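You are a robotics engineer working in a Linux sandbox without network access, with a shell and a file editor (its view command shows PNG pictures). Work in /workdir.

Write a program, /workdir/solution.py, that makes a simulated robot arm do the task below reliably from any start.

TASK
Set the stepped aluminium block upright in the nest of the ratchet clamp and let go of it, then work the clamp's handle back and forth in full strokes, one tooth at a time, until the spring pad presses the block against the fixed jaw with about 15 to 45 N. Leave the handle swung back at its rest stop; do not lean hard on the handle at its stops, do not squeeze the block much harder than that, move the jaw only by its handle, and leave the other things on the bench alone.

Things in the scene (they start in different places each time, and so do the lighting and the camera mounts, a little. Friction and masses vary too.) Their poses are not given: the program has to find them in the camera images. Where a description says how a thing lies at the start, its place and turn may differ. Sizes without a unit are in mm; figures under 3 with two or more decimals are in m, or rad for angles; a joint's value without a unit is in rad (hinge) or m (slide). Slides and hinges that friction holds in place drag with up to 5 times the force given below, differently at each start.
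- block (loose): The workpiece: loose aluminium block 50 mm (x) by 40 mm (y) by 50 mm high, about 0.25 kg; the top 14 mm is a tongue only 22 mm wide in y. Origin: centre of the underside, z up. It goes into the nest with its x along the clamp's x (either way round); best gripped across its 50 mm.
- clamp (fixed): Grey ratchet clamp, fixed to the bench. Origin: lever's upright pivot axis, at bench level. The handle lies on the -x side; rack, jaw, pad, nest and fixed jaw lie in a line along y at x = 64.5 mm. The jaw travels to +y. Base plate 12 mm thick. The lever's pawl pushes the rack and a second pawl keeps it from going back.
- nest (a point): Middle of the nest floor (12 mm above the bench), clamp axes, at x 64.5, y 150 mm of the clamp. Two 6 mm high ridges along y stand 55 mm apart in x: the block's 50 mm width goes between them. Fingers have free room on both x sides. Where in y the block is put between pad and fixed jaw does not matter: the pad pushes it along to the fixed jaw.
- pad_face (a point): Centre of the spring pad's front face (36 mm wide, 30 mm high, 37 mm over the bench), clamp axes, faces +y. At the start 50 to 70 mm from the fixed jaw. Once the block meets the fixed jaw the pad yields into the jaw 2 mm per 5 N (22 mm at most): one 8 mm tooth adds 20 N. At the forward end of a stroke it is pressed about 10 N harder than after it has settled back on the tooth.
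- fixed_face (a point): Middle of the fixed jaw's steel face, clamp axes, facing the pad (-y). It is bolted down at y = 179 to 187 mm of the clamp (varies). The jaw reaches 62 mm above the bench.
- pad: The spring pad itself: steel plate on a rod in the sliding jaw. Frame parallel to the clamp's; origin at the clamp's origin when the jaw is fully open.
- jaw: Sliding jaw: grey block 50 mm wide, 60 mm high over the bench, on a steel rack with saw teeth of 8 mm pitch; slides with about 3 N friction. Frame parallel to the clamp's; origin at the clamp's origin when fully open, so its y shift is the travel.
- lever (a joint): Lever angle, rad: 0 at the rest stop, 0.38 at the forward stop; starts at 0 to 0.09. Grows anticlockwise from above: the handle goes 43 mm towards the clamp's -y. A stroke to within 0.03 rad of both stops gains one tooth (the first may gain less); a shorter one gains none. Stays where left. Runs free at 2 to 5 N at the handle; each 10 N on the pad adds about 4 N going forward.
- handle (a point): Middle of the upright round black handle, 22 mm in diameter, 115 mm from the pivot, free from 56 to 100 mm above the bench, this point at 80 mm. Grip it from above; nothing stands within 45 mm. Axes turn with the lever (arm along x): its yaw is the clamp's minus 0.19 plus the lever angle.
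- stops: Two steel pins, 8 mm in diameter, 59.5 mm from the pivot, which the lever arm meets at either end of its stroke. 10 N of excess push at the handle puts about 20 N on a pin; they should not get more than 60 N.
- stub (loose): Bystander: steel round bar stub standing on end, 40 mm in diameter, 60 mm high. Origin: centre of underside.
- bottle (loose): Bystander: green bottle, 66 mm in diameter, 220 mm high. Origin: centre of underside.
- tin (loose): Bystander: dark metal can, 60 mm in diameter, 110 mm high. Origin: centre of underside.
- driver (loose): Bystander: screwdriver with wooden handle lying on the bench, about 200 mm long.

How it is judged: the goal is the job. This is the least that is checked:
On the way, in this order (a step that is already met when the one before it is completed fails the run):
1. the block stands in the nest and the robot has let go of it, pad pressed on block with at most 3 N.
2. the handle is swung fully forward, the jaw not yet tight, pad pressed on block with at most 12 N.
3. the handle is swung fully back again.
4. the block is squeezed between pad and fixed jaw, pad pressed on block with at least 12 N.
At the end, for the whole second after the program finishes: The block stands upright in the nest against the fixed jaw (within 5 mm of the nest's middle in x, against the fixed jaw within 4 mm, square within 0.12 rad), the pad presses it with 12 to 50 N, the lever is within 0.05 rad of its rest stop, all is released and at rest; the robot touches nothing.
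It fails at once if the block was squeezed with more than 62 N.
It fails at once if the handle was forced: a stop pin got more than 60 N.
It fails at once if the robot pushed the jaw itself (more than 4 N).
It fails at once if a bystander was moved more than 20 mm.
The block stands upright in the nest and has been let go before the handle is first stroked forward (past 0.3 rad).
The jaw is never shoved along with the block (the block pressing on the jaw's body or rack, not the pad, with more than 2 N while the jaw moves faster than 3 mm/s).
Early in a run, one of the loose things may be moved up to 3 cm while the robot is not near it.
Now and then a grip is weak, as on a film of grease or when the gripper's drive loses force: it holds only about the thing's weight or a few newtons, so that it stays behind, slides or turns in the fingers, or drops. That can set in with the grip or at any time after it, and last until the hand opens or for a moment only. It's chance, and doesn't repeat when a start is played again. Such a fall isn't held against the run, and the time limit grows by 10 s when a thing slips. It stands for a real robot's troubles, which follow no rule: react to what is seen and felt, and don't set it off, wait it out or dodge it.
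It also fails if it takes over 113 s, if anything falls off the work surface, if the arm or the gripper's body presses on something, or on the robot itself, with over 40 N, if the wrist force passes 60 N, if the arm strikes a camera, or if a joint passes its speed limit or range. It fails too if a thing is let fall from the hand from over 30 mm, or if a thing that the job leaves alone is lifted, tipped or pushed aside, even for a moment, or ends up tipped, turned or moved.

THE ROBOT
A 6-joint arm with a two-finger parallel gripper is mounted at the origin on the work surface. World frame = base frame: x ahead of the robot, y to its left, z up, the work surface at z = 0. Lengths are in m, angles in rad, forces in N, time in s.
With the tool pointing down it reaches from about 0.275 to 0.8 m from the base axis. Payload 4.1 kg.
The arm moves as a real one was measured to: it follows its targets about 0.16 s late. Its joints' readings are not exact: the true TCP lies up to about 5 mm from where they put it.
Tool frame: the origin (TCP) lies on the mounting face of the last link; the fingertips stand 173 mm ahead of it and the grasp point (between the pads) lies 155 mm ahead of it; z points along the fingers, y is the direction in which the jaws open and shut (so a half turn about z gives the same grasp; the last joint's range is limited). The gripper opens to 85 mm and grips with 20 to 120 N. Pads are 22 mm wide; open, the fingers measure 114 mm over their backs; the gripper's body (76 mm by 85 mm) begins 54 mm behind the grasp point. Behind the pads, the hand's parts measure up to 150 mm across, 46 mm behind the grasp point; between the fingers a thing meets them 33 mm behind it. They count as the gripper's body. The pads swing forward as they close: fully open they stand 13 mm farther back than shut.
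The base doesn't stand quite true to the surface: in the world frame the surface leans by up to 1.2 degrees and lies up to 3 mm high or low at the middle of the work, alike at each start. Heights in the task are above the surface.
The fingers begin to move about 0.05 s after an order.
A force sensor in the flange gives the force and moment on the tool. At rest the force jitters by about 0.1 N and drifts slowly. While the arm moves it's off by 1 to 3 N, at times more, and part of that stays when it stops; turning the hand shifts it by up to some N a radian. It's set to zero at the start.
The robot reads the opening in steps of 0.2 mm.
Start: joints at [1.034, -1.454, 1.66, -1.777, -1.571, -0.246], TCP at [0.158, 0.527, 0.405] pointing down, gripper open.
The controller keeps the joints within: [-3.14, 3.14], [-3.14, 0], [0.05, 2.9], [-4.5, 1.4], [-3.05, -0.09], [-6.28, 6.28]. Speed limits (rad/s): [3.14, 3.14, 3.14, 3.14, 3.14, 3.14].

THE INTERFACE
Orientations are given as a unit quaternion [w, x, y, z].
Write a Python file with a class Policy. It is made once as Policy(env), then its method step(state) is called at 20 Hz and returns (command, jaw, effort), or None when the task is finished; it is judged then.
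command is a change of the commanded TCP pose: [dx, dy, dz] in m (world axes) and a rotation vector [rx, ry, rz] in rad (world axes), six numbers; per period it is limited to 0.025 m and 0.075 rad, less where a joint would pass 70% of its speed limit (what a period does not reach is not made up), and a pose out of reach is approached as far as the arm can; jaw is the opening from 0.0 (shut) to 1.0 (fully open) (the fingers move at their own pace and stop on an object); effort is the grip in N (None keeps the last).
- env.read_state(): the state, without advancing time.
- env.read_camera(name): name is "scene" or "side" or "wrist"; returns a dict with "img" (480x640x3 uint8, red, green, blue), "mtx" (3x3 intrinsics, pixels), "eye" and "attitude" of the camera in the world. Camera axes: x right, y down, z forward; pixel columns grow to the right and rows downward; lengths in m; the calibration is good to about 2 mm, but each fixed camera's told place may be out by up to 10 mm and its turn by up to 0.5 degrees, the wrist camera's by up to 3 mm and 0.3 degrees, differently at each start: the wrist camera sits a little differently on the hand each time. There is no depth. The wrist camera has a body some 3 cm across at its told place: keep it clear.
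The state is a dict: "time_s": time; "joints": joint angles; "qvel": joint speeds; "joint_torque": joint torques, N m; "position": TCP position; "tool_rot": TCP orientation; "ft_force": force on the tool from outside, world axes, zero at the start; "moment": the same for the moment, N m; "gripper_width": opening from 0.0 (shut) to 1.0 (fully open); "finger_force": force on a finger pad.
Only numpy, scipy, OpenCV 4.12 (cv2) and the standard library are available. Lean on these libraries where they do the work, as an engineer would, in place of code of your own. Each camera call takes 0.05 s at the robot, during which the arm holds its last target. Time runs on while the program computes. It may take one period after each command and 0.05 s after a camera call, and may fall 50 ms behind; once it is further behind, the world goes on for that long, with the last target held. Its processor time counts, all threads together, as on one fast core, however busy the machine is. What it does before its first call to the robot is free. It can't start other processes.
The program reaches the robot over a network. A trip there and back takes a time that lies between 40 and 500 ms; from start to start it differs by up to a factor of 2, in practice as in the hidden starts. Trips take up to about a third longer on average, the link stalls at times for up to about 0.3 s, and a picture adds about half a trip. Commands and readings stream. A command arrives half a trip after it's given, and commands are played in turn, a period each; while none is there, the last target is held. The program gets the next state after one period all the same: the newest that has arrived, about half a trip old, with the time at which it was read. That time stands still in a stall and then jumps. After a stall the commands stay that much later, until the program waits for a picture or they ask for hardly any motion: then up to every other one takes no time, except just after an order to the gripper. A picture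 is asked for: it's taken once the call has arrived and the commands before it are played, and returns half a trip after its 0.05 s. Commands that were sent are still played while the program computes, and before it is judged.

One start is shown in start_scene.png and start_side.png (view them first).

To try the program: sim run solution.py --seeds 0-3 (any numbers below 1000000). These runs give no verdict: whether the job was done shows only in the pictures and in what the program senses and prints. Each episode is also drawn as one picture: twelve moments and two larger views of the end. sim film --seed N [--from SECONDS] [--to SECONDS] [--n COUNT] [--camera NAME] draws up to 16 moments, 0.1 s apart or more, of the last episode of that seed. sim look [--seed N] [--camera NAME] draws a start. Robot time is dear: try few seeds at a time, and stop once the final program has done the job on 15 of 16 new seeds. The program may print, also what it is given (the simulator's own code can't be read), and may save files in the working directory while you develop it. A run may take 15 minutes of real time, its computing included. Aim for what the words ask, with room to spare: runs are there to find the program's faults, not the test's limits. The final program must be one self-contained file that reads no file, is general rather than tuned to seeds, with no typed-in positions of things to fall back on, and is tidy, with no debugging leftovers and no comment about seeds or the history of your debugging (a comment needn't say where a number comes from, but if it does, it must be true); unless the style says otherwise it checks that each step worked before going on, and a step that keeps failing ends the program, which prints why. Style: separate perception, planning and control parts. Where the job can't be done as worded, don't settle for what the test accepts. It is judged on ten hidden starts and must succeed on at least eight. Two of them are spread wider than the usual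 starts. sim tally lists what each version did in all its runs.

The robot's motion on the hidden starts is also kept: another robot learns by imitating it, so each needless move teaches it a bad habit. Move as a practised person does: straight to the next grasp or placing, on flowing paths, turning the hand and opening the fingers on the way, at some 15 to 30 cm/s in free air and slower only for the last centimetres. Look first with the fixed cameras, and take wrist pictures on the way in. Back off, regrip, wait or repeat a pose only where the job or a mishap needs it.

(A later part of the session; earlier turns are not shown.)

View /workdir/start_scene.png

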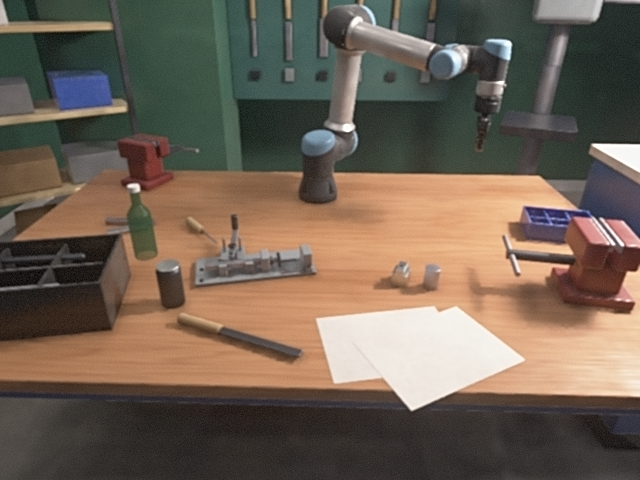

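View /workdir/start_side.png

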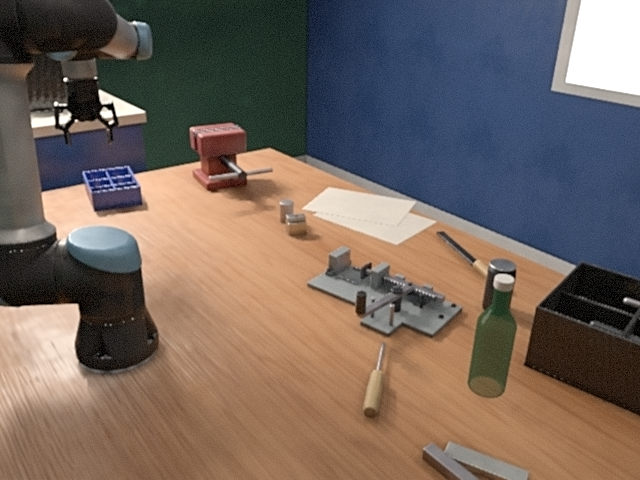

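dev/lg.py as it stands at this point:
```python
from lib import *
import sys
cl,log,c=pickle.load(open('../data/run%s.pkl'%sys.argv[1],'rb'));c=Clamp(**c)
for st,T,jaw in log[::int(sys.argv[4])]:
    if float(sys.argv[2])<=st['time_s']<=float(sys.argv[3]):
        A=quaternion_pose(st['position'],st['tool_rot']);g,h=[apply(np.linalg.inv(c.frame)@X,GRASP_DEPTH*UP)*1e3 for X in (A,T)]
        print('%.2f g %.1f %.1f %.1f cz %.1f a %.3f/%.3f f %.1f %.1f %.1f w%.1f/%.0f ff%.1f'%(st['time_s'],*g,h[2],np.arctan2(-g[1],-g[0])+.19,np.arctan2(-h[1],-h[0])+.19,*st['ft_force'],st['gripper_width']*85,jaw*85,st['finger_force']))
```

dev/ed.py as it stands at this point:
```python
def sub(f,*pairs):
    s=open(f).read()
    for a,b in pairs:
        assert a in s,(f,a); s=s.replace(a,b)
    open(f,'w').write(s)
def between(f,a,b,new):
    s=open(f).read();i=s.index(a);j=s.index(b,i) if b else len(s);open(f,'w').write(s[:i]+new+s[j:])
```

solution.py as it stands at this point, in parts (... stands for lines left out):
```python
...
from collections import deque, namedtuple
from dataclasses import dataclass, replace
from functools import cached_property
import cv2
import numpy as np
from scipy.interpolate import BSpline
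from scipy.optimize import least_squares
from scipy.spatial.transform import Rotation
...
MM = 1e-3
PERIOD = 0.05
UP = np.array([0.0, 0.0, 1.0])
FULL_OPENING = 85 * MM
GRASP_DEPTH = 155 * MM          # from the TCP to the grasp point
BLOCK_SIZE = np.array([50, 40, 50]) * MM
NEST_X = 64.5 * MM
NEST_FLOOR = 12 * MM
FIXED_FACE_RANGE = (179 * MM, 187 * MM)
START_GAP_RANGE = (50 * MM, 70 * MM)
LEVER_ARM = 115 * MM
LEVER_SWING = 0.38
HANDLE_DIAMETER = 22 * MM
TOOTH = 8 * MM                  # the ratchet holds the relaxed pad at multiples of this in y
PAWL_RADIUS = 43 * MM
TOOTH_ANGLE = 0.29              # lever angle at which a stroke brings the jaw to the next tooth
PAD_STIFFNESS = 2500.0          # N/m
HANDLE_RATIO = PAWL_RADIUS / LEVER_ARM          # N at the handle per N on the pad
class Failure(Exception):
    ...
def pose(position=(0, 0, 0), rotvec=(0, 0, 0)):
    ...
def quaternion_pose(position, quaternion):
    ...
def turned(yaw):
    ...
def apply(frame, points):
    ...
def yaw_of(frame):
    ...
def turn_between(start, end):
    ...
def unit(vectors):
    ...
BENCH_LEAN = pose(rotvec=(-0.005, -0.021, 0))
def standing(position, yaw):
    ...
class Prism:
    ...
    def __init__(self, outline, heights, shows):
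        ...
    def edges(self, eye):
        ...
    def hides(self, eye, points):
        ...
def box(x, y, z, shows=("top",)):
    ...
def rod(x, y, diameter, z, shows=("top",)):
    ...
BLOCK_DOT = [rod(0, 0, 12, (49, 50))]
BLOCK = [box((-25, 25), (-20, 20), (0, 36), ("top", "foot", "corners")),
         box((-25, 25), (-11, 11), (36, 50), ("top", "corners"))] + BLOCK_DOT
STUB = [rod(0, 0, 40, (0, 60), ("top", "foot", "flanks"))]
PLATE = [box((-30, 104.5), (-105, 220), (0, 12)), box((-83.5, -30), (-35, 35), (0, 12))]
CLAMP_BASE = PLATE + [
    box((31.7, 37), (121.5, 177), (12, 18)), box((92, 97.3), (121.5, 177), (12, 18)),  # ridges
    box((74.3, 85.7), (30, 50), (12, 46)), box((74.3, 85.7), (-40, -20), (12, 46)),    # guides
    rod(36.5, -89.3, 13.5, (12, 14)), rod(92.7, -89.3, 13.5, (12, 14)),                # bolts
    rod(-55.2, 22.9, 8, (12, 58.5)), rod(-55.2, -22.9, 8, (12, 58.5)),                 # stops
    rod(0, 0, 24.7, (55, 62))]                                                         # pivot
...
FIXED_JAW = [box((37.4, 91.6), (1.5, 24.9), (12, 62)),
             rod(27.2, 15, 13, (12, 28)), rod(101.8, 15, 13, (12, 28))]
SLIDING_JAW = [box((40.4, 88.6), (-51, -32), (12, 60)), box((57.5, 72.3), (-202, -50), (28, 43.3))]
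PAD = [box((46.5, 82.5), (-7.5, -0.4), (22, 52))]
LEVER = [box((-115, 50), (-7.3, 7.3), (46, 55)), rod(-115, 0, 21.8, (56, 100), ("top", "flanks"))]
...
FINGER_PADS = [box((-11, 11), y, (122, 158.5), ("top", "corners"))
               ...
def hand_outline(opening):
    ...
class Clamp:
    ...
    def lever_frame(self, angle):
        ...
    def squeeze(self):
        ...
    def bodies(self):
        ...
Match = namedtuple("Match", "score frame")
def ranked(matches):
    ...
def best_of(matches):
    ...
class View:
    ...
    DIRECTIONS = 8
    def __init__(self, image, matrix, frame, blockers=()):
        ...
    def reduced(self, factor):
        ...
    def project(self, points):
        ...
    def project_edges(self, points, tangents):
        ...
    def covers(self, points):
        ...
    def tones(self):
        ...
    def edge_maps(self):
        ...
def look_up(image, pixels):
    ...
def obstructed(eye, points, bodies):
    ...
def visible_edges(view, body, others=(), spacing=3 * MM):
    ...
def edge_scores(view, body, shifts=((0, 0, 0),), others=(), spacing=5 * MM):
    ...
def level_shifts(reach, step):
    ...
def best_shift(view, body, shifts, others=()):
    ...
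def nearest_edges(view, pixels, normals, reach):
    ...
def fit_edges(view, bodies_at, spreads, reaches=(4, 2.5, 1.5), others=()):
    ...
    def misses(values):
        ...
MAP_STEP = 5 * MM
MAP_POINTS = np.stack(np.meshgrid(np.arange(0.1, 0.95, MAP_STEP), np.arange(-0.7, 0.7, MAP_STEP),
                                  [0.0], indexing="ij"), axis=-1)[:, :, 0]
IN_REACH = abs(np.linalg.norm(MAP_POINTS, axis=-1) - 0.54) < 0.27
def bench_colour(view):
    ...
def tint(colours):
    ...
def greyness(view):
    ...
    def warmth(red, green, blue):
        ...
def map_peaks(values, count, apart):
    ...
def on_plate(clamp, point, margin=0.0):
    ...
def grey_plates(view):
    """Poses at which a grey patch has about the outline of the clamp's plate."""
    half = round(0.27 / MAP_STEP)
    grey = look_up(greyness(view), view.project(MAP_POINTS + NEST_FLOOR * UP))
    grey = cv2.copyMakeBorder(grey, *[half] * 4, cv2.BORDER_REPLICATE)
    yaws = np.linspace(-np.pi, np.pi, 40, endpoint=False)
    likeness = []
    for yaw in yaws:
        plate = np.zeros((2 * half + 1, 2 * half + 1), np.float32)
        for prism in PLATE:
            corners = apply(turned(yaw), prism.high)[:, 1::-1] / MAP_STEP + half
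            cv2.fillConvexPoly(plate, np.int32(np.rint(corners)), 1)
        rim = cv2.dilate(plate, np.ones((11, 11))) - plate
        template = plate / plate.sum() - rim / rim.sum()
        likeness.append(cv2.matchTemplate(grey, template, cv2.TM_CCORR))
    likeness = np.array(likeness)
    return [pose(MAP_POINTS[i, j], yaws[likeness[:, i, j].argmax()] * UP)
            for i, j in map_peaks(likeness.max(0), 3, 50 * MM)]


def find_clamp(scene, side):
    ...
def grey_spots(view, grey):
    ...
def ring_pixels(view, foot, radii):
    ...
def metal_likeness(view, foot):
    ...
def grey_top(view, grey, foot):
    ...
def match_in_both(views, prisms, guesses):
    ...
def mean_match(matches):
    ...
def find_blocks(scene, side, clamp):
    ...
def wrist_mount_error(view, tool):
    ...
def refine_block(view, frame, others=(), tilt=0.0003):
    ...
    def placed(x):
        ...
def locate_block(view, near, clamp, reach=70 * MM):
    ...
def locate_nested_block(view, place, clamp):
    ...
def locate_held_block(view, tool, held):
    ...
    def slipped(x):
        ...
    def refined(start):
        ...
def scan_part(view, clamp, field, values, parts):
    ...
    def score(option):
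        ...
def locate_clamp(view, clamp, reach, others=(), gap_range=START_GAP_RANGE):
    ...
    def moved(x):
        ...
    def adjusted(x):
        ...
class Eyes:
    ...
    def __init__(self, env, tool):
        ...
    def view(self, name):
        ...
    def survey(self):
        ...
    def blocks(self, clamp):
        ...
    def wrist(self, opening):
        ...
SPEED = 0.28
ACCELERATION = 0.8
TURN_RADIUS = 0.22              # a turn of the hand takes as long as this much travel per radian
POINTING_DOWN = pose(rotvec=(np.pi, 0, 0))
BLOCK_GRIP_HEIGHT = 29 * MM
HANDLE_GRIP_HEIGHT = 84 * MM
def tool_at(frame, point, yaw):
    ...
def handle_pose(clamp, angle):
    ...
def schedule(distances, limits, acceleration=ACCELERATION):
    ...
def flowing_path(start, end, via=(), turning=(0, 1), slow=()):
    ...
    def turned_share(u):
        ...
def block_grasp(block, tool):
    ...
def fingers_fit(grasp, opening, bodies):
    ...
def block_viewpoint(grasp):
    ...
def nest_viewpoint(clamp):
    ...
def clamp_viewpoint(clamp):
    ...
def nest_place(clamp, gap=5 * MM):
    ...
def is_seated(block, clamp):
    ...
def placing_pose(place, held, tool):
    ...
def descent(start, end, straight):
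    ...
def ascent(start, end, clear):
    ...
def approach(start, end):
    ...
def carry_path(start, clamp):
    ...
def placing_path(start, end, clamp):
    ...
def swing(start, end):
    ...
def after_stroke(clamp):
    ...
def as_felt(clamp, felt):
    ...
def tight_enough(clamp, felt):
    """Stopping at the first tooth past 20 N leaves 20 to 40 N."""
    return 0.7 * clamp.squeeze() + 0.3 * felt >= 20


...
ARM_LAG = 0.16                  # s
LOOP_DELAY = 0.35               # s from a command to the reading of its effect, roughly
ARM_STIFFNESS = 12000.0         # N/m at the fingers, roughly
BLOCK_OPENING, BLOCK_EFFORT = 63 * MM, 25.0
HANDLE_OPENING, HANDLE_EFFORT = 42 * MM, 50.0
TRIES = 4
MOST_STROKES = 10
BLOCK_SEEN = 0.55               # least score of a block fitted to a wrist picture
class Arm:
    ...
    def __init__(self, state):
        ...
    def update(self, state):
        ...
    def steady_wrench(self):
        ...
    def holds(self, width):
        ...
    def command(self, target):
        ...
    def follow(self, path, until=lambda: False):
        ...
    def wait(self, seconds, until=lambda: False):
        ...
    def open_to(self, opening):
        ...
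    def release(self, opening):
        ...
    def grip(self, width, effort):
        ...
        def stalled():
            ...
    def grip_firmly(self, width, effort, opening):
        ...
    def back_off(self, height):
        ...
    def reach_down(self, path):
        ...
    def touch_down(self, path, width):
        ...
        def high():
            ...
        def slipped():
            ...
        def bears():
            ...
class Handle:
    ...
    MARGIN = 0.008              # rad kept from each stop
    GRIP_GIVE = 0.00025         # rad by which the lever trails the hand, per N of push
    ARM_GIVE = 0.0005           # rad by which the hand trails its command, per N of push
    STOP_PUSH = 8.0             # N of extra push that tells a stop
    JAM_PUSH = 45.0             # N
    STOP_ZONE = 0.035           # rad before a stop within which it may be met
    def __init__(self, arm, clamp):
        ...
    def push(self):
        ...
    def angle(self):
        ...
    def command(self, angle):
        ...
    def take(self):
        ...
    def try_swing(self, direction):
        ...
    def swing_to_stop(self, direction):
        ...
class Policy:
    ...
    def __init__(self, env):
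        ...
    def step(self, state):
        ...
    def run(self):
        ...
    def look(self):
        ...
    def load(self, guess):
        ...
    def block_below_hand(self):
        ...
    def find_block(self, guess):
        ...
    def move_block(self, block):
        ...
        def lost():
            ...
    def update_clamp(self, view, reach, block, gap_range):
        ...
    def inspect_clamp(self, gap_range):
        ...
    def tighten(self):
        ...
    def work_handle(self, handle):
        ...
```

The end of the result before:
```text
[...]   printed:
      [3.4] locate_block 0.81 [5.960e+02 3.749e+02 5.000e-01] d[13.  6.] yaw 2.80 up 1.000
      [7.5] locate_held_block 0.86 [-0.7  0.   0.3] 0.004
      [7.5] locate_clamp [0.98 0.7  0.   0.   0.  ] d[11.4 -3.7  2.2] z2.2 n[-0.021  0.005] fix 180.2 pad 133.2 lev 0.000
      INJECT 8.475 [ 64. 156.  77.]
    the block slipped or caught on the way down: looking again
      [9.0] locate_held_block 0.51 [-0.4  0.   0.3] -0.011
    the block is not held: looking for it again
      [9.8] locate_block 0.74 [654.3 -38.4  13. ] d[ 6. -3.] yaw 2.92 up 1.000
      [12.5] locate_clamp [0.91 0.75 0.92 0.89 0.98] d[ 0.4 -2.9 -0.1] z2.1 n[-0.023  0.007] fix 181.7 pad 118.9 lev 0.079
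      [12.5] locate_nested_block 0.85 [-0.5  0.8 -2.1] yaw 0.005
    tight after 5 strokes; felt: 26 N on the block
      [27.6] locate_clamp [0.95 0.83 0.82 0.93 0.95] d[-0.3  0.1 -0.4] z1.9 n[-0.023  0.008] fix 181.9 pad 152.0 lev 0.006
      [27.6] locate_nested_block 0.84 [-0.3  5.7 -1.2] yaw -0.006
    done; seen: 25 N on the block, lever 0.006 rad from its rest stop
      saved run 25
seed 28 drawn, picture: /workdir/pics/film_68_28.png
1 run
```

```bash
cd /workdir/dev; python3 lg.py 24 5.3 6.4 2; echo; python3 lg.py 24 8.0 9.9 2; echo; python3 lg.py 25 8.4 9.6 1
```

View /workdir/pics/film_67_15.png

```text
5.35 g -162.0 299.0 28.6 cz 27.5 a -0.884/-0.885 f -1.3 0.1 0.5 w63.0/0 ff0.0
5.46 g -161.9 299.0 27.8 cz 27.5 a -0.885/-0.885 f -2.4 0.3 0.6 w52.4/0 ff0.0
5.55 g -161.8 299.1 27.7 cz 31.3 a -0.885/-0.885 f -3.7 -0.1 6.4 w49.4/0 ff27.6
5.66 g -161.8 299.1 27.7 cz 42.8 a -0.885/-0.886 f -4.4 -0.5 6.5 w49.4/0 ff27.7
5.76 g -161.8 299.1 27.7 cz 61.8 a -0.885/-0.888 f -1.5 0.3 0.2 w49.4/0 ff27.1
5.86 g -162.1 298.9 29.3 cz 84.4 a -0.884/-0.893 f -2.3 -0.3 -3.3 w49.4/0 ff26.7
5.96 g -161.9 298.8 36.3 cz 99.7 a -0.884/-0.899 f -1.7 0.7 -4.3 w49.4/0 ff26.4
6.06 g -161.0 298.4 50.2 cz 109.1 a -0.886/-0.907 f -2.6 0.9 -3.1 w49.2/0 ff26.3
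6.16 g -158.5 297.0 69.5 cz 112.6 a -0.890/-0.910 f -2.1 0.5 0.8 w45.8/63 ff0.0
6.26 g -154.8 294.3 87.7 cz 115.2 a -0.897/-0.901 f -1.1 0.6 1.7 w30.2/63 ff0.0
6.36 g -150.4 290.4 100.9 cz 118.3 a -0.903/-0.891 f -1.7 1.3 0.6 w14.2/63 ff0.0

8.00 g -159.4 298.8 53.4 cz 27.4 a -0.891/-0.890 f -2.5 1.2 0.5 w63.0/63 ff0.0
8.10 g -159.7 298.9 41.0 cz 27.4 a -0.890/-0.890 f -2.5 0.9 0.6 w63.0/63 ff0.0
8.19 g -159.7 299.0 33.7 cz 27.4 a -0.890/-0.890 f -1.9 0.0 1.3 w63.0/0 ff0.0
8.30 g -159.8 299.0 29.2 cz 27.4 a -0.890/-0.890 f -2.3 0.5 0.6 w63.0/0 ff0.0
8.39 g -159.7 299.0 27.9 cz 27.4 a -0.890/-0.890 f -1.9 -0.0 0.9 w60.7/0 ff0.0
8.50 g -159.6 299.1 27.6 cz 28.4 a -0.891/-0.890 f -3.6 0.2 6.6 w49.4/0 ff28.3
8.59 g -159.6 299.1 27.6 cz 35.9 a -0.891/-0.891 f -3.3 -0.3 5.7 w49.4/0 ff28.1
8.70 g -159.6 299.1 27.6 cz 51.0 a -0.891/-0.892 f -4.0 -0.3 6.3 w49.4/0 ff28.1
8.80 g -159.8 299.0 27.9 cz 73.4 a -0.890/-0.896 f -1.4 -0.1 -2.8 w49.4/0 ff27.2
8.90 g -159.9 298.8 31.8 cz 92.6 a -0.890/-0.901 f -2.3 0.4 -3.5 w49.4/0 ff27.2
9.00 g -159.4 298.6 42.1 cz 104.7 a -0.891/-0.908 f -1.7 0.4 -3.7 w49.4/0 ff27.2
9.08 g -158.2 298.0 56.0 cz 111.9 a -0.893/-0.917 f -1.2 0.9 -4.0 w49.4/0 ff27.2
9.20 g -154.7 295.8 78.7 cz 113.9 a -0.899/-0.930 f -2.8 0.4 -2.0 w49.4/0 ff26.3
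9.29 g -151.2 292.8 93.3 cz 113.8 a -0.904/-0.952 f -2.1 0.5 -1.1 w49.0/0 ff26.3
9.39 g -146.2 288.3 104.6 cz 113.8 a -0.912/-0.965 f -2.5 0.9 0.4 w40.3/63 ff0.0
9.50 g -138.7 281.5 111.1 cz 114.8 a -0.923/-0.954 f -2.0 1.8 0.9 w23.4/63 ff0.0
9.59 g -129.5 272.8 113.0 cz 116.0 a -0.938/-0.941 f -2.8 0.9 -0.5 w8.5/63 ff0.0
9.70 g -118.9 262.6 113.6 cz 117.4 a -0.955/-0.926 f -0.4 -0.5 -0.2 w15.3/63 ff0.0
9.78 g -117.4 260.3 114.0 cz 118.6 a -0.957/-0.914 f -0.9 -0.4 0.2 w27.7/63 ff0.0
9.90 g -121.2 262.0 115.1 cz 119.5 a -0.948/-0.905 f -0.2 0.0 0.1 w45.1/63 ff0.0

8.43 g 26.7 159.3 110.6 cz 83.7 a -1.547/-1.762 f 0.7 -0.1 -1.4 w49.4/0 ff26.7
8.47 g 35.6 159.0 108.7 cz 77.9 a -1.601/-1.764 f 0.3 -1.1 -1.9 w49.4/0 ff26.7
8.52 g 42.2 158.8 106.4 cz 72.1 a -1.640/-1.764 f 0.5 -1.6 -1.9 w49.4/0 ff26.7
8.57 g 49.9 158.6 102.2 cz 66.3 a -1.685/-1.764 f 1.3 -0.3 -1.9 w49.4/0 ff26.7
8.62 g 54.9 158.6 97.5 cz 60.4 a -1.714/-1.764 f 0.7 -0.4 -1.8 w49.4/0 ff26.7
8.68 g 58.5 158.6 92.2 cz 74.3 a -1.734/-1.754 f 0.2 -0.6 0.5 w51.3/0 ff0.0
8.72 g 60.6 158.6 87.6 cz 88.3 a -1.746/-1.745 f -0.0 -0.8 0.8 w52.0/0 ff0.0
8.78 g 62.3 158.6 81.0 cz 102.2 a -1.755/-1.736 f 0.2 -0.9 0.7 w52.0/0 ff0.0
8.82 g 63.0 158.6 76.3 cz 102.2 a -1.759/-1.736 f -7.3 0.6 32.8 w52.0/0 ff21.2
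8.87 g 66.3 158.5 74.6 cz 102.2 a -1.777/-1.736 f 6.4 -0.4 59.6 w50.8/0 ff29.7
8.93 g 67.1 158.4 76.7 cz 102.2 a -1.781/-1.736 f 2.2 -1.7 43.6 w42.8/0 ff21.3
8.97 g 64.1 158.4 80.1 cz 102.2 a -1.765/-1.736 f 1.9 0.4 4.4 w36.9/0 ff12.7
9.26 g 59.0 158.5 101.2 cz 102.7 a -1.737/-1.737 f 0.1 -0.3 -0.4 w0.0/63 ff0.0
9.31 g 58.9 158.5 101.7 cz 104.4 a -1.737/-1.739 f -0.5 -0.2 -0.4 w0.0/63 ff0.0
9.36 g 58.8 158.5 101.9 cz 107.3 a -1.736/-1.743 f -0.2 0.2 -0.2 w0.0/63 ff0.0
9.41 g 58.8 158.5 102.0 cz 111.0 a -1.736/-1.749 f -0.2 -0.2 -0.2 w0.0/63 ff0.0
9.46 g 58.8 158.5 102.1 cz 113.8 a -1.736/-1.754 f -0.4 -0.3 -0.3 w2.5/63 ff0.0
9.50 g 58.7 158.3 102.3 cz 115.5 a -1.736/-1.757 f -0.3 0.2 -0.4 w8.2/63 ff0.0
9.55 g 58.6 157.6 102.9 cz 116.1 a -1.737/-1.758 f 0.0 0.2 -0.6 w15.8/63 ff0.0
```

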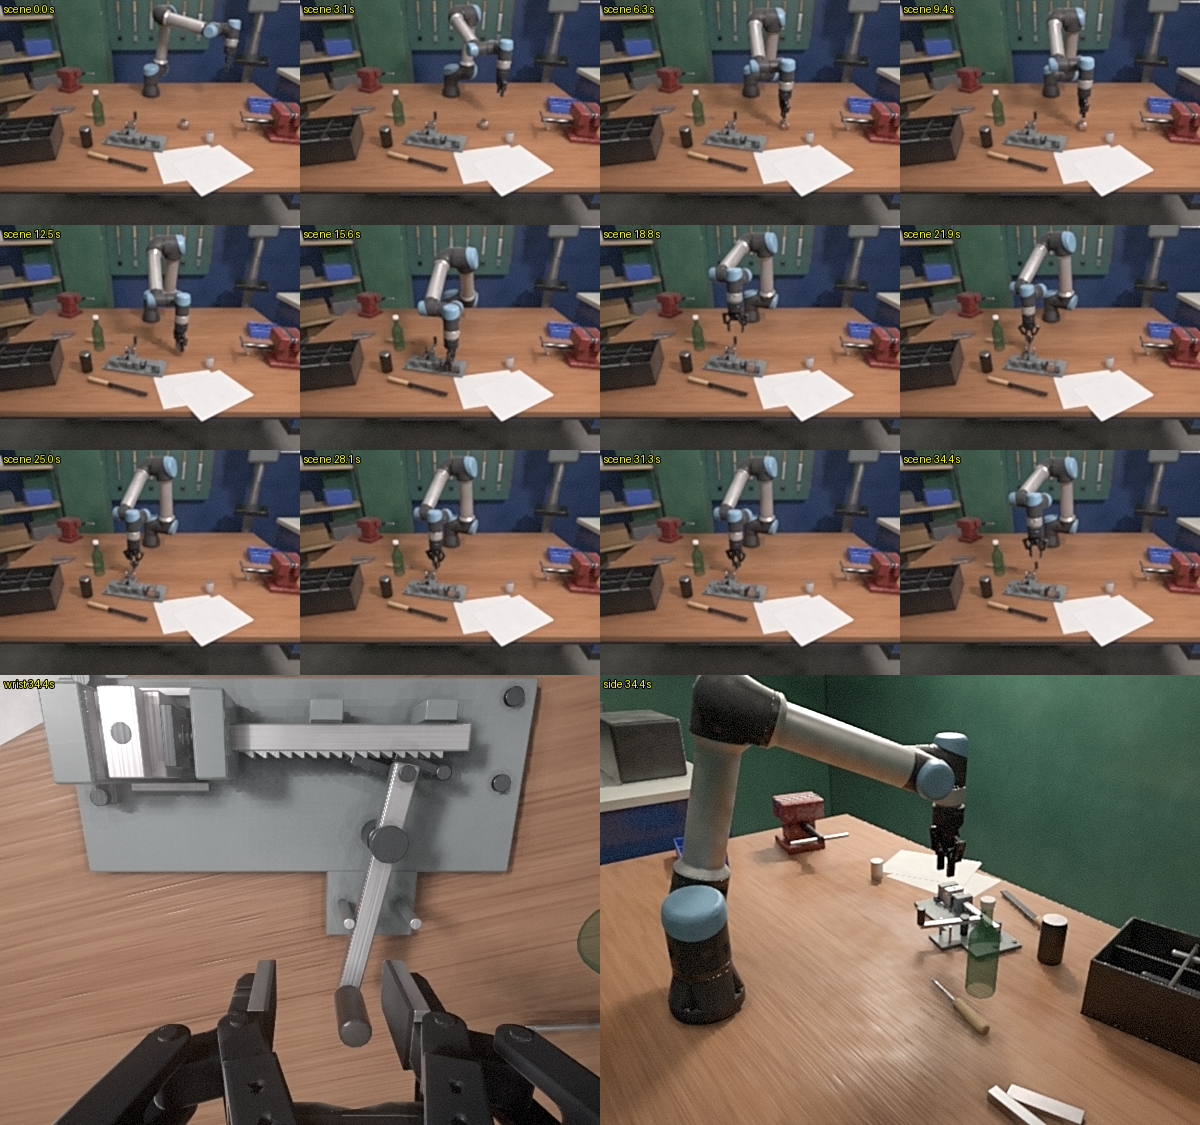

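```bash
cd /workdir/dev; python3 - <<'E'
from ed import *
sub('p6_control.py',("TRIES = 4","TRIES = 5"))
sub('p3_find.py',("likeness.max(0), 3, 50","likeness.max(0), 6, 50"))
sub('p5_plan.py',("return 0.7 * clamp.squeeze() + 0.3 * felt >= 20","return (clamp.squeeze() + felt) / 2 >= 20"))
E
cat p[0-9]_*.py > ../solution.py; cd ..; awk 'length>100{print FILENAME": "FNR}' solution.py; wc -l solution.py; sed -n 1,60p solution.py; sed -n '/^# Perception: the wrist/,$p' solution.py | head -330
```

```bash
cd /workdir; sed -n '/^class Handle/,$p' dev/p6_control.py
```

```text
1177 solution.py
"""Set the stepped block in the ratchet clamp and tighten the clamp by its handle.

Perception fits edge models of the block, the clamp and the finger pads to the pictures.
Planning turns the fitted poses into tool poses, timed paths and a number of strokes.
Control streams the paths to the arm, watches grip and force, and checks every step.

Poses are 4x4 matrices. Lengths are in metres, except the models' sizes, which are in mm.
"""
from collections import deque, namedtuple
from dataclasses import dataclass, replace
from functools import cached_property

import cv2
import numpy as np
from scipy.interpolate import BSpline
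from scipy.optimize import least_squares
from scipy.spatial.transform import Rotation

cv2.setNumThreads(1)

# --------------------------------------------------------------------------------------
# Facts about the robot and the job
# --------------------------------------------------------------------------------------

MM = 1e-3
PERIOD = 0.05
UP = np.array([0.0, 0.0, 1.0])

FULL_OPENING = 85 * MM
GRASP_DEPTH = 155 * MM          # from the TCP to the grasp point

BLOCK_SIZE = np.array([50, 40, 50]) * MM
NEST_X = 64.5 * MM
NEST_FLOOR = 12 * MM
FIXED_FACE_RANGE = (179 * MM, 187 * MM)
START_GAP_RANGE = (50 * MM, 70 * MM)
LEVER_ARM = 115 * MM
LEVER_SWING = 0.38
HANDLE_DIAMETER = 22 * MM
TOOTH = 8 * MM                  # the ratchet holds the relaxed pad at multiples of this in y
PAWL_RADIUS = 43 * MM
TOOTH_ANGLE = 0.29              # lever angle at which a stroke brings the jaw to the next tooth
PAD_STIFFNESS = 2500.0          # N/m
HANDLE_RATIO = PAWL_RADIUS / LEVER_ARM          # N at the handle per N on the pad


class Failure(Exception):
    """The job cannot go on; the message says why."""


def pose(position=(0, 0, 0), rotvec=(0, 0, 0)):
    matrix = np.eye(4)
    matrix[:3, :3] = cv2.Rodrigues(np.array(rotvec, float))[0]
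    matrix[:3, 3] = position
    return matrix


def quaternion_pose(position, quaternion):
    return pose(position, Rotation.from_quat(quaternion, scalar_first=True).as_rotvec())

# Perception: the wrist camera
# --------------------------------------------------------------------------------------

def wrist_mount_error(view, tool):
    """How far, in tool axes, the camera sits from its told place, going by the open pads."""
    start = best_shift(view, (FINGER_PADS, tool), level_shifts(5 * MM, 0.4 * MM)).frame
    shift, (support,) = fit_edges(view, lambda x: [(FINGER_PADS, start @ pose(x))], [3 * MM] * 3)
    if support < 0.3:
        return np.zeros(3)
    return -apply(np.linalg.inv(tool) @ start, shift)


def refine_block(view, frame, others=(), tilt=0.0003):
    """Fit a block's pose. The score is the edge strength under its outline and its dark dot."""
    top = pose(BLOCK_SIZE * UP)

    def placed(x):
        return frame @ top @ pose(x[:3], x[3:]) @ np.linalg.inv(top)

    spreads = [5 * MM, 5 * MM, 2 * MM, tilt, tilt, 0.2]
    fitted = placed(fit_edges(view, lambda x: [(BLOCK, placed(x))], spreads, others=others)[0])
    outline, dot = (edge_scores(view, (prisms, fitted), others=others)[0]
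                    for prisms in (BLOCK, BLOCK_DOT))
    return Match(0.6 * outline + 0.4 * dot, fitted)


def locate_block(view, near, clamp, reach=70 * MM):
    """The block near a point: on the bench, or level or a little askew on the clamp's plate."""
    coarse, wide, close = view.reduced(3), level_shifts(reach, 3 * MM), level_shifts(8 * MM, MM)
    heights = [0, NEST_FLOOR] if on_plate(clamp, near, 45 * MM) else [0]
    guesses = ranked(best_shift(coarse, (BLOCK, standing((*near[:2], height), yaw)), wide)
                     for height in heights for yaw in np.arange(20) * np.pi / 20)
    found = []
    for guess in guesses[:3 * len(heights)]:
        frame = best_shift(coarse, (BLOCK, guess.frame), close).frame
        found.append(refine_block(view, frame))
        if on_plate(clamp, frame[:3, 3], 30 * MM):
            tilts = np.linspace(-0.26, 0.26, 5)
            frame = best_of(best_shift(coarse, (BLOCK, frame @ pose(rotvec=(x, y, 0))), 2 * close)
                            for x in tilts for y in tilts).frame
            found.append(refine_block(view, frame, tilt=0.1))
    return best_of(found)


def locate_nested_block(view, place, clamp):
    """The block near its place in the nest."""
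    others = clamp.bodies()[1:2]
    frame = best_shift(view.reduced(2), (BLOCK, place), level_shifts(22 * MM, MM), others).frame
    return refine_block(view, frame, others)


def locate_held_block(view, tool, held):
    """The block's pose in the tool frame. The pads leave it free only in their own plane."""
    hinge = pose(GRASP_DEPTH * UP)

    def slipped(x):
        return hinge @ pose((x[0], 0, x[1]), (0, x[2], 0)) @ np.linalg.inv(hinge)

    def refined(start):
        x, (support,) = fit_edges(view, lambda x: [(BLOCK, tool @ slipped(x) @ start)],
                                  [3 * MM, 3 * MM, 0.1], reaches=(6, 4, 2))
        return Match(support, slipped(x) @ start)

    view = View(view.image, view.matrix, view.frame)
    coarse = view.reduced(4)
    shifts = level_shifts(24 * MM, 1.5 * MM)[:, (0, 2, 1)] * (0.4, 1, 1) + 12 * MM * UP
    found = best_of(best_shift(coarse, (BLOCK, tool @ slipped((0, 0, tilt)) @ held),
                               shifts @ tool[:3, :3].T) for tilt in np.linspace(-0.4, 0.4, 9))
    return best_of(map(refined, (held, np.linalg.inv(tool) @ found.frame)))


def scan_part(view, clamp, field, values, parts):
    """The clamp with a field set to the value at which the parts it moves match best."""
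    def score(option):
        return sum(edge_scores(view, body)[0] for body in option.bodies() if body[0] in parts)

    return max((replace(clamp, **{field: value}) for value in values), key=score)


def locate_clamp(view, clamp, reach, others=(), gap_range=START_GAP_RANGE):
    """The clamp fitted to a close picture, and how well each of its bodies was borne out."""
    coarse, shifts = view.reduced(3), level_shifts(reach, 2 * MM)
    nest = pose((NEST_X, clamp.fixed_y, 0))
    frame = best_of(
        best_shift(coarse, (CLAMP_BASE, clamp.frame @ nest @ turned(turn) @ np.linalg.inv(nest)),
                   shifts, [*clamp.bodies()[1:], *others])
        for turn in np.linspace(-2, 2, 7) * reach).frame
    clamp = replace(clamp, frame=frame)

    def moved(x):
        return replace(clamp, frame=clamp.frame @ nest @ pose(x[:3], x[3:6]) @ np.linalg.inv(nest))

    def adjusted(x):
        return replace(moved(x), fixed_y=clamp.fixed_y + x[6], pad_y=clamp.pad_y + x[7],
                       lever=clamp.lever + x[8])

    spreads = [8 * MM] * 3 + [0.001, 0.001, 0.05]
    x, _ = fit_edges(view, lambda x: moved(x).bodies()[:1], spreads, (8, 5, 3),
                     [*clamp.bodies()[1:], *others])
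    clamp = moved(x)
    faces, gaps = (np.arange(low - 3 * MM, high + 3 * MM, 0.7 * MM)
                   for low, high in (FIXED_FACE_RANGE, gap_range))
    clamp = scan_part(view, clamp, "fixed_y", faces, [FIXED_JAW])
    clamp = scan_part(view, clamp, "pad_y", clamp.fixed_y - gaps, [SLIDING_JAW, PAD])
    clamp = scan_part(view, clamp, "lever", np.linspace(0, LEVER_SWING, 28), [LEVER])
    x, support = fit_edges(view, lambda x: adjusted(x).bodies(), spreads + [3 * MM, 3 * MM, 0.05],
                           (2.5, 1.5), others)
    return adjusted(x), support


class Eyes:
    """Takes pictures and corrects the cameras' told places."""

    def __init__(self, env, tool):
        self.env = env
        self.shifts = dict.fromkeys(("scene", "side", "wrist"), np.zeros(3))
        wrist = self.view("wrist")
        self.mount = np.linalg.inv(tool) @ wrist.frame
        self.mount_error = wrist_mount_error(wrist, tool)

    def view(self, name):
        shot = self.env.read_camera(name)
        frame = quaternion_pose(shot["eye"] + self.shifts[name], shot["attitude"])
        return View(shot["img"], np.array(shot["mtx"]), frame)

    def survey(self):
        """The clamp and the likely blocks, roughly, from the fixed cameras."""
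        scene, side = self.view("scene"), self.view("side")
        clamp, (self.shifts["scene"], self.shifts["side"]) = find_clamp(scene, side)
        scene.eye += self.shifts["scene"]
        side.eye += self.shifts["side"]
        return clamp, find_blocks(scene, side, clamp)

    def blocks(self, clamp):
        return find_blocks(self.view("scene"), self.view("side"), clamp)

    def wrist(self, opening):
        """A wrist view, and the tool pose at which it was taken."""
        view = self.view("wrist")
        tool = view.frame @ np.linalg.inv(self.mount)
        frame = tool @ pose(self.mount_error) @ self.mount
        return View(view.image, view.matrix, frame, [(hand_outline(opening), tool)]), tool


# --------------------------------------------------------------------------------------
# Planning
# --------------------------------------------------------------------------------------

SPEED = 0.28
ACCELERATION = 0.8
TURN_RADIUS = 0.22              # a turn of the hand takes as long as this much travel per radian
POINTING_DOWN = pose(rotvec=(np.pi, 0, 0))
BLOCK_GRIP_HEIGHT = 29 * MM
HANDLE_GRIP_HEIGHT = 84 * MM


def tool_at(frame, point, yaw):
    """Tool pose, pointing down in a frame, that has its grasp point at the point."""
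    return frame @ pose(point, yaw * UP) @ POINTING_DOWN @ pose(-GRASP_DEPTH * UP)


def handle_pose(clamp, angle):
    return tool_at(clamp.lever_frame(angle), (-LEVER_ARM, 0, HANDLE_GRIP_HEIGHT), 0)


def schedule(distances, limits, acceleration=ACCELERATION):
    """Distance gone after each period, from rest to rest, within the speed limits."""
    limits = np.r_[0, limits[1:-1], 0]
    speeds = np.sqrt((limits ** 2 + 2 * acceleration * abs(distances[:, None] - distances)).min(1))
    times = np.r_[0, np.cumsum(2 * np.diff(distances) / (speeds[1:] + speeds[:-1] + 1e-9))]
    ticks = np.linspace(0, times[-1], int(times[-1] / PERIOD) + 2)[1:]
    return np.interp(ticks, times, distances)


def flowing_path(start, end, via=(), turning=(0, 1), slow=()):
    """Tool poses, one per period, along a spline that rounds off the corners `via`.

    The hand turns within the share `turning` of the way. Each (distance, speed) in `slow`
    limits the speed over that last stretch.
    """
    corners = np.array([start[:3, 3], *via, end[:3, 3]])
    degree = min(len(corners) - 1, 2)
    knots = np.r_[[0] * degree, np.linspace(0, 1, len(corners) - degree + 1), [1] * degree]
    curve = BSpline(knots, corners, degree)
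    turn = turn_between(start, end)

    def turned_share(u):
        return np.sin(np.interp(u, turning, (0, np.pi / 2))) ** 2

    u = np.linspace(0, 1, 300)
    steps = np.diff(np.c_[curve(u), turned_share(u) * np.linalg.norm(turn) * TURN_RADIUS], axis=0)
    lengths = np.linalg.norm(steps, axis=1) + 1e-9
    distances = np.r_[0, np.cumsum(lengths)]
    bend = np.linalg.norm(np.diff(unit(steps), axis=0), axis=1) / lengths[1:]
    limits = np.minimum(np.sqrt(ACCELERATION / (np.r_[0, bend, 0] + 1e-9)), SPEED)
    for stretch, speed in slow:
        limits = np.where(distances > distances[-1] - stretch, np.minimum(limits, speed), limits)
    attitude = pose(-start[:3, 3]) @ start
    return [pose(curve(at), turn * turned_share(at)) @ attitude
            for at in np.interp(schedule(distances, limits), distances, u)]


def block_grasp(block, tool):
    """Upright grasp across the block's length; of the two, the one that turns the hand least."""
    middle = standing(apply(block, BLOCK_GRIP_HEIGHT * UP), yaw_of(block))
    return min((tool_at(middle, (0, 0, 0), yaw) for yaw in (np.pi / 2, -np.pi / 2)),
               key=lambda grasp: np.linalg.norm(turn_between(tool, grasp)))


def fingers_fit(grasp, opening, bodies):
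    """Whether the open fingers can come down to the grasp without meeting the bodies."""
    tips = [(x, side * (opening / 2 + y), 168 * MM) for side in (-1, 1)
            for x in np.linspace(-11 * MM, 11 * MM, 5) for y in np.linspace(0, 14 * MM, 3)]
    return not obstructed(apply(grasp, -10 * UP), apply(grasp, tips), bodies).any()


def block_viewpoint(grasp):
    return grasp @ pose((-15 * MM, 0, -90 * MM))


def nest_viewpoint(clamp):
    """Just short of the nest, so that the held block does not hide it, and above the jaws."""
    return tool_at(nest_place(clamp), (-65 * MM, 0, 103 * MM), np.pi / 2)


def clamp_viewpoint(clamp):
    """Between nest and handle, where the wrist camera sees both."""
    return tool_at(clamp.frame, (-35 * MM, 45 * MM, 185 * MM), 0)


def nest_place(clamp, gap=5 * MM):
    """Pose of a block in the nest. The usual gap to the fixed jaw is half the least play."""
    return clamp.frame @ pose((NEST_X, clamp.fixed_y - gap - BLOCK_SIZE[1] / 2, NEST_FLOOR))


def is_seated(block, clamp):
    """Whether the block stands flat between the ridges, and between pad and fixed jaw."""
    local = np.linalg.inv(clamp.frame) @ block
    x, y, z = apply(local, BLOCK_SIZE * UP)
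    return (abs(x - NEST_X) < 4 * MM and clamp.pad_y < y < clamp.fixed_y
            and abs(z - NEST_FLOOR - BLOCK_SIZE[2]) < 6 * MM
            and abs(local[1, 0]) < 0.15 and np.hypot(*local[:2, 2]) < 0.07)


def placing_pose(place, held, tool):
    """Tool pose that puts the held block at the place, either way round."""
    return min((place @ turned(yaw) @ np.linalg.inv(held) for yaw in (0, np.pi)),
               key=lambda option: np.linalg.norm(turn_between(tool, option)))


def descent(start, end, straight):
    """Path that lines up with a grasp and comes down the last stretch straight."""
    above = -end[:3, 2]
    spare = min(0.7 * max((start - end)[:3, 3] @ above - straight, 0), 0.9 * straight)
    via = [end[:3, 3] + above * (straight + side * spare) for side in (1, -1)]
    return flowing_path(start, end, via, (0, 0.5), [(8 * MM, 0.06)])


def ascent(start, end, clear):
    """Path that rises almost straight by `clear`, then swings over to the end pose."""
    top = start[:3, 3] + 1.4 * clear * UP
    onward = end[:3, 3] - top
    bend = top + onward * min(60 * MM / np.linalg.norm(onward), 0.5)
    return flowing_path(start, end, [top, bend], (0.25, 1))


def approach(start, end):
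    """Straight path to a viewpoint, or up and over if the hand is down among the things."""
    rise = (end - start)[2, 3]
    return ascent(start, end, 0.65 * rise) if rise > 20 * MM else flowing_path(start, end)


def carry_path(start, clamp):
    """Lift the block higher than the stub, and than the handle if that is in the way."""
    end = nest_viewpoint(clamp)
    path = ascent(start, end, 62 * MM)
    offsets = (np.array(path) - handle_pose(clamp, clamp.lever))[:, :2, 3]
    if np.linalg.norm(offsets, axis=1).min() > 90 * MM:
        return path
    via = [start[:3, 3] + 140 * MM * UP, end[:3, 3] + 50 * MM * UP]
    return flowing_path(start, end, np.linspace(*via, 4), (0.25, 1))


def placing_path(start, end, clamp):
    """Arc into the nest that lines up with the gap first, then with the ridges."""
    across, _, height = (start - end)[:3, 3] @ clamp.frame[:3, :3]
    via = [(0.6 * across, 0, height), (0, 0, 0.85 * height), (0, 0, 0.15 * height)]
    return flowing_path(start, end, end[:3, 3] + via @ clamp.frame[:3, :3].T, (0, 0.4),
                        [(45 * MM, 0.12), (7 * MM, 0.03)])


def swing(start, end):
    """Lever angles, one per period, that ease into the end of the swing."""
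    gone = np.linspace(0, abs(end - start) + 1e-6, 60)
    rates = np.where(gone > gone[-1] - 0.03, 0.2, 0.65)
    return start + np.sign(end - start) * schedule(gone, rates, acceleration=3.5)


def after_stroke(clamp):
    """The clamp after a full stroke: on the last tooth that the pawl reaches."""
    teeth = (clamp.pad_y + (TOOTH_ANGLE - clamp.lever) * PAWL_RADIUS) // TOOTH
    return replace(clamp, pad_y=teeth * TOOTH, lever=0.0)


def as_felt(clamp, felt):
    """The clamp put on another tooth if the felt squeeze clearly calls for it."""
    surplus = (felt - max(clamp.squeeze(), 0)) / (TOOTH * PAD_STIFFNESS)
    return replace(clamp, pad_y=clamp.pad_y + int(surplus + 0.35 * np.sign(surplus)) * TOOTH)


def tight_enough(clamp, felt):
    """Stopping at the first tooth past 20 N leaves 20 to 40 N."""
    return (clamp.squeeze() + felt) / 2 >= 20


# --------------------------------------------------------------------------------------
# Control. Motions are generators that yield one command per period.
# --------------------------------------------------------------------------------------

ARM_LAG = 0.16                  # s
LOOP_DELAY = 0.35               # s from a command to the reading of its effect, roughly
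ARM_STIFFNESS = 12000.0         # N/m at the fingers, roughly
BLOCK_OPENING, BLOCK_EFFORT = 63 * MM, 25.0
HANDLE_OPENING, HANDLE_EFFORT = 42 * MM, 50.0
TRIES = 5
MOST_STROKES = 10
BLOCK_SEEN = 0.55               # least score of a block fitted to a wrist picture


class Arm:
```

```text
class Handle:
    """Works the lever with the handle between the pads."""
    MARGIN = 0.008              # rad kept from each stop
    GRIP_GIVE = 0.00025         # rad by which the lever trails the hand, per N of push
    ARM_GIVE = 0.0005           # rad by which the hand trails its command, per N of push
    STOP_PUSH = 8.0             # N of extra push that tells a stop
    JAM_PUSH = 45.0             # N
    STOP_ZONE = 0.035           # rad before a stop within which it may be met

    def __init__(self, arm, clamp):
        self.arm, self.clamp = arm, clamp
        self.commanded = clamp.lever
        self.relief = np.zeros(3)
        self.tare = arm.steady_wrench()
        self.middle = LEVER_SWING / 2

    def push(self):
        """The hand's whole torque about the pivot, as a forward force at the handle."""
        force, moment = np.split(self.arm.wrench - self.tare, 2)
        reach = (self.arm.pose - self.clamp.frame)[:3, 3]
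        return -(np.cross(reach, force) + moment) @ self.clamp.frame[:3, 2] / LEVER_ARM

    def angle(self):
        x, y, _ = apply(np.linalg.inv(self.clamp.lever_frame(0)) @ self.arm.pose, GRASP_DEPTH * UP)
        return np.arctan2(-y, -x) - self.GRIP_GIVE * self.push()

    def command(self, angle):
        """Move along the arc, giving way to the forces that do not turn the lever."""
        axes = self.clamp.lever_frame(angle)[:3, :3]
        if self.arm.fresh:
            strain = (self.arm.wrench - self.tare)[:3] @ axes * (1, 0, 1) / ARM_STIFFNESS
            self.relief = np.clip(self.relief + 1.2 * PERIOD * strain, -5 * MM, 5 * MM)
        self.commanded = angle
        return self.arm.command(pose(axes @ self.relief) @ handle_pose(self.clamp, angle))

    def take(self):
        if not (yield from self.arm.grip_firmly(HANDLE_DIAMETER, HANDLE_EFFORT, HANDLE_OPENING)):
            raise Failure("the handle cannot be gripped")

    def try_swing(self, direction):
        """Swing to a stop; returns the (angle, push) readings, or None if the grip gives way."""
        end = self.middle + direction * (LEVER_SWING / 2 - self.MARGIN)
        angles, readings = swing(self.commanded, end), []
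        running = lead = creep = 0.0
        for tick in range(len(angles) + round(3 / PERIOD)):
            lead += 0.3 * ((self.GRIP_GIVE + self.ARM_GIVE) * running - lead)
            yield self.command(angles[min(tick, len(angles) - 1)] + direction * (lead + creep))
            if not self.arm.fresh:
                continue
            if not self.arm.holds(HANDLE_DIAMETER):
                return None
            to_go, push = direction * (end - self.angle()), direction * self.push()
            if push > self.JAM_PUSH:
                raise Failure("the lever is jammed")
            unbroken = tick > LOOP_DELAY / PERIOD and readings and (
                abs(self.angle() - readings[-1][0]) < 0.06)
            if to_go > self.STOP_ZONE or not unbroken:
                running = max(push, 0)
            elif push > running + self.STOP_PUSH:
                self.middle -= direction * (to_go + self.MARGIN)
                return readings
            readings.append((self.angle(), push))
            if to_go < 0.006:
                return readings
            if tick > len(angles) + LOOP_DELAY / PERIOD:
                creep += 0.02 * PERIOD
        raise Failure("the lever does not reach its stop")

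    def swing_to_stop(self, direction):
        """Swing forward (1) or back (-1).

        Returns the push felt around the tooth angle, or None if it could not be felt there.
        """
        for attempt in range(TRIES):
            readings = yield from self.try_swing(direction)
            if readings:
                angles, pushes = np.transpose(sorted(readings))
                if attempt or angles[-1] < TOOTH_ANGLE:
                    return None
                return np.interp(TOOTH_ANGLE + np.linspace(-0.045, 0.045), angles, pushes).mean()
            print("the grip on the handle gave way: gripping again")
            yield from self.arm.release(HANDLE_OPENING)
            yield from self.take()
        raise Failure("the handle keeps slipping")


class Policy:
    """The job, step by step."""

    def __init__(self, env):
        self.env = env
        self.arm = self.eyes = self.clamp = self.idle_push = None
        self.job = self.run()

    def step(self, state):
        if self.arm is None:
            self.arm = Arm(state)
        else:
            self.arm.update(state)
        try:
            return next(self.job, None)
        except Failure as failure:
            print(f"stopped: {failure}")
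            return None

    def run(self):
        self.eyes = Eyes(self.env, self.arm.pose)
        self.clamp, candidates = self.eyes.survey()
        if not candidates:
            raise Failure("the block is not to be seen")
        yield from self.load(candidates[0].frame)
        yield from self.tighten()

    def look(self):
        """Wrist view and tool pose, once the arm has all but caught up with its target."""
        yield from self.arm.wait(ARM_LAG)
        return self.eyes.wrist(self.arm.jaw * FULL_OPENING or self.arm.opening)

    def load(self, guess):
        """Bring the block into the nest, picking it up again if it gets lost on the way."""
        for _ in range(TRIES):
            block = yield from self.find_block(guess)
            if not (is_seated(block, self.clamp) or (yield from self.move_block(block))):
                print("the block is not held: looking for it again")
                guess = self.block_below_hand()
            elif not (yield from self.inspect_clamp(START_GAP_RANGE)):
                print("the block is not seated in the nest: looking for it again")
                guess = nest_place(self.clamp)
            else:
                return
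        raise Failure("the block could not be set in the nest")

    def block_below_hand(self):
        tool = self.arm.pose
        return standing(apply(tool, GRASP_DEPTH * UP) * (1, 1, 0), yaw_of(tool) + np.pi / 2)

    def find_block(self, guess):
        """Go and look at the guess; if the block is not there, ask the fixed cameras again."""
        arm, empty = self.arm, []
        arm.open_to(BLOCK_OPENING)
        for _ in range(TRIES):
            viewpoint = block_viewpoint(block_grasp(guess, arm.target))
            yield from arm.follow(approach(arm.target, viewpoint))
            view, _ = yield from self.look()
            block = locate_block(view, guess[:3, 3], self.clamp)
            if block.score > BLOCK_SEEN:
                return block.frame
            empty.append(guess[:3, 3])
            untried = [match.frame for match in self.eyes.blocks(self.clamp) if match.score > 0.15
                       and np.linalg.norm(empty - match.frame[:3, 3], axis=1).min() > 25 * MM]
            if not untried:
                break
            guess = untried[0]
        raise Failure("no upright block is to be seen")

    def move_block(self, block):
        """Pick the block up and set it in the nest; returns False if it is not held on to."""
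        arm, width = self.arm, BLOCK_SIZE[0]

        def lost():
            return arm.opening < width - 3 * MM

        grasp = block_grasp(block, arm.target)
        if not fingers_fit(grasp, BLOCK_OPENING, self.clamp.bodies()[1:]):
            raise Failure("the clamp leaves the fingers no room beside the block")
        if not (yield from arm.reach_down(descent(arm.target, grasp, 48 * MM))):
            return False
        if not (yield from arm.grip_firmly(width, BLOCK_EFFORT, BLOCK_OPENING)):
            return False
        if (yield from arm.follow(carry_path(grasp, self.clamp), lost)):
            return False
        for attempt in range(TRIES):
            view, tool = yield from self.look()
            held = locate_held_block(view, tool, np.linalg.inv(grasp) @ block)
            if attempt == 0:
                self.update_clamp(view, 40 * MM, tool @ held.frame, START_GAP_RANGE)
            if (yield from arm.wait(PERIOD, lost)):
                return False
            if held.score < 0.35:
                continue
            place = placing_pose(nest_place(self.clamp), held.frame, tool)
            if (yield from arm.touch_down(placing_path(arm.target, place, self.clamp), width)):
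                yield from arm.release(BLOCK_OPENING)
                return True
            yield from arm.back_off(10 * MM)
            if lost():
                return False
            print("the block slipped or caught on the way down: looking again")
        raise Failure("the block does not go down into the nest")

    def update_clamp(self, view, reach, block, gap_range):
        clamp, support = locate_clamp(view, self.clamp, reach, [(BLOCK, block)], gap_range)
        if support[0] < 0.55:
            raise Failure("the clamp does not match its model in the wrist picture")
        self.clamp = clamp

    def inspect_clamp(self, gap_range):
        """Rise, measure the clamp, and return whether the block is seated in it."""
        arm = self.arm
        yield from arm.follow(ascent(arm.target, clamp_viewpoint(self.clamp), 45 * MM))
        view, _ = yield from self.look()
        self.update_clamp(view, 16 * MM, nest_place(self.clamp), gap_range)
        block = locate_nested_block(view, nest_place(self.clamp), self.clamp)
        return block.score > BLOCK_SEEN and is_seated(block.frame, self.clamp)

    def tighten(self):
        """Work the handle, let go of it, and check the result from above."""
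        arm = self.arm
        for _ in range(TRIES):
            arm.open_to(HANDLE_OPENING)
            grasp = handle_pose(self.clamp, self.clamp.lever)
            if (yield from arm.reach_down(descent(arm.target, grasp, 42 * MM))):
                yield from self.work_handle(Handle(arm, self.clamp))
            gap = self.clamp.fixed_y - self.clamp.pad_y
            if not (yield from self.inspect_clamp((gap - TOOTH, gap + TOOTH))):
                raise Failure("the block is no longer seated in the nest")
            squeeze, lever = self.clamp.squeeze(), self.clamp.lever
            report = f"seen: {squeeze:.0f} N on the block, lever {lever:.3f} rad from its rest stop"
            if squeeze > 48:
                raise Failure(f"the clamp is too tight; {report}")
            if squeeze > 15 and lever < 0.035:
                print(f"done; {report}")
                return
            print(f"taking the handle again; {report}")
        raise Failure("the clamp does not stay tight with its handle at rest")

    def work_handle(self, handle):
        """Make full strokes until the block is tight; the first one shows the idle drag."""
        yield from handle.take()
        tight, strokes = self.clamp.squeeze() > 15, 0
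        if self.idle_push is not None or self.clamp.lever > 0.12:
            yield from handle.swing_to_stop(-1)
            self.clamp = replace(self.clamp, lever=0.0)
        while not tight:
            if strokes == MOST_STROKES:
                raise Failure("the strokes do not tighten the clamp")
            push = yield from handle.swing_to_stop(1)
            yield from handle.swing_to_stop(-1)
            self.clamp = after_stroke(self.clamp)
            felt = max(self.clamp.squeeze(), 0)
            if push is not None:
                if self.idle_push is None:
                    self.idle_push = push - felt * HANDLE_RATIO
                felt = max(push - self.idle_push, 0) / HANDLE_RATIO
                self.clamp = as_felt(self.clamp, felt)
            tight, strokes = tight_enough(self.clamp, felt), strokes + 1
            if tight and push is not None:
                print(f"tight after {strokes} strokes; felt: {felt:.0f} N on the block")
        yield from self.arm.release(HANDLE_OPENING)
```

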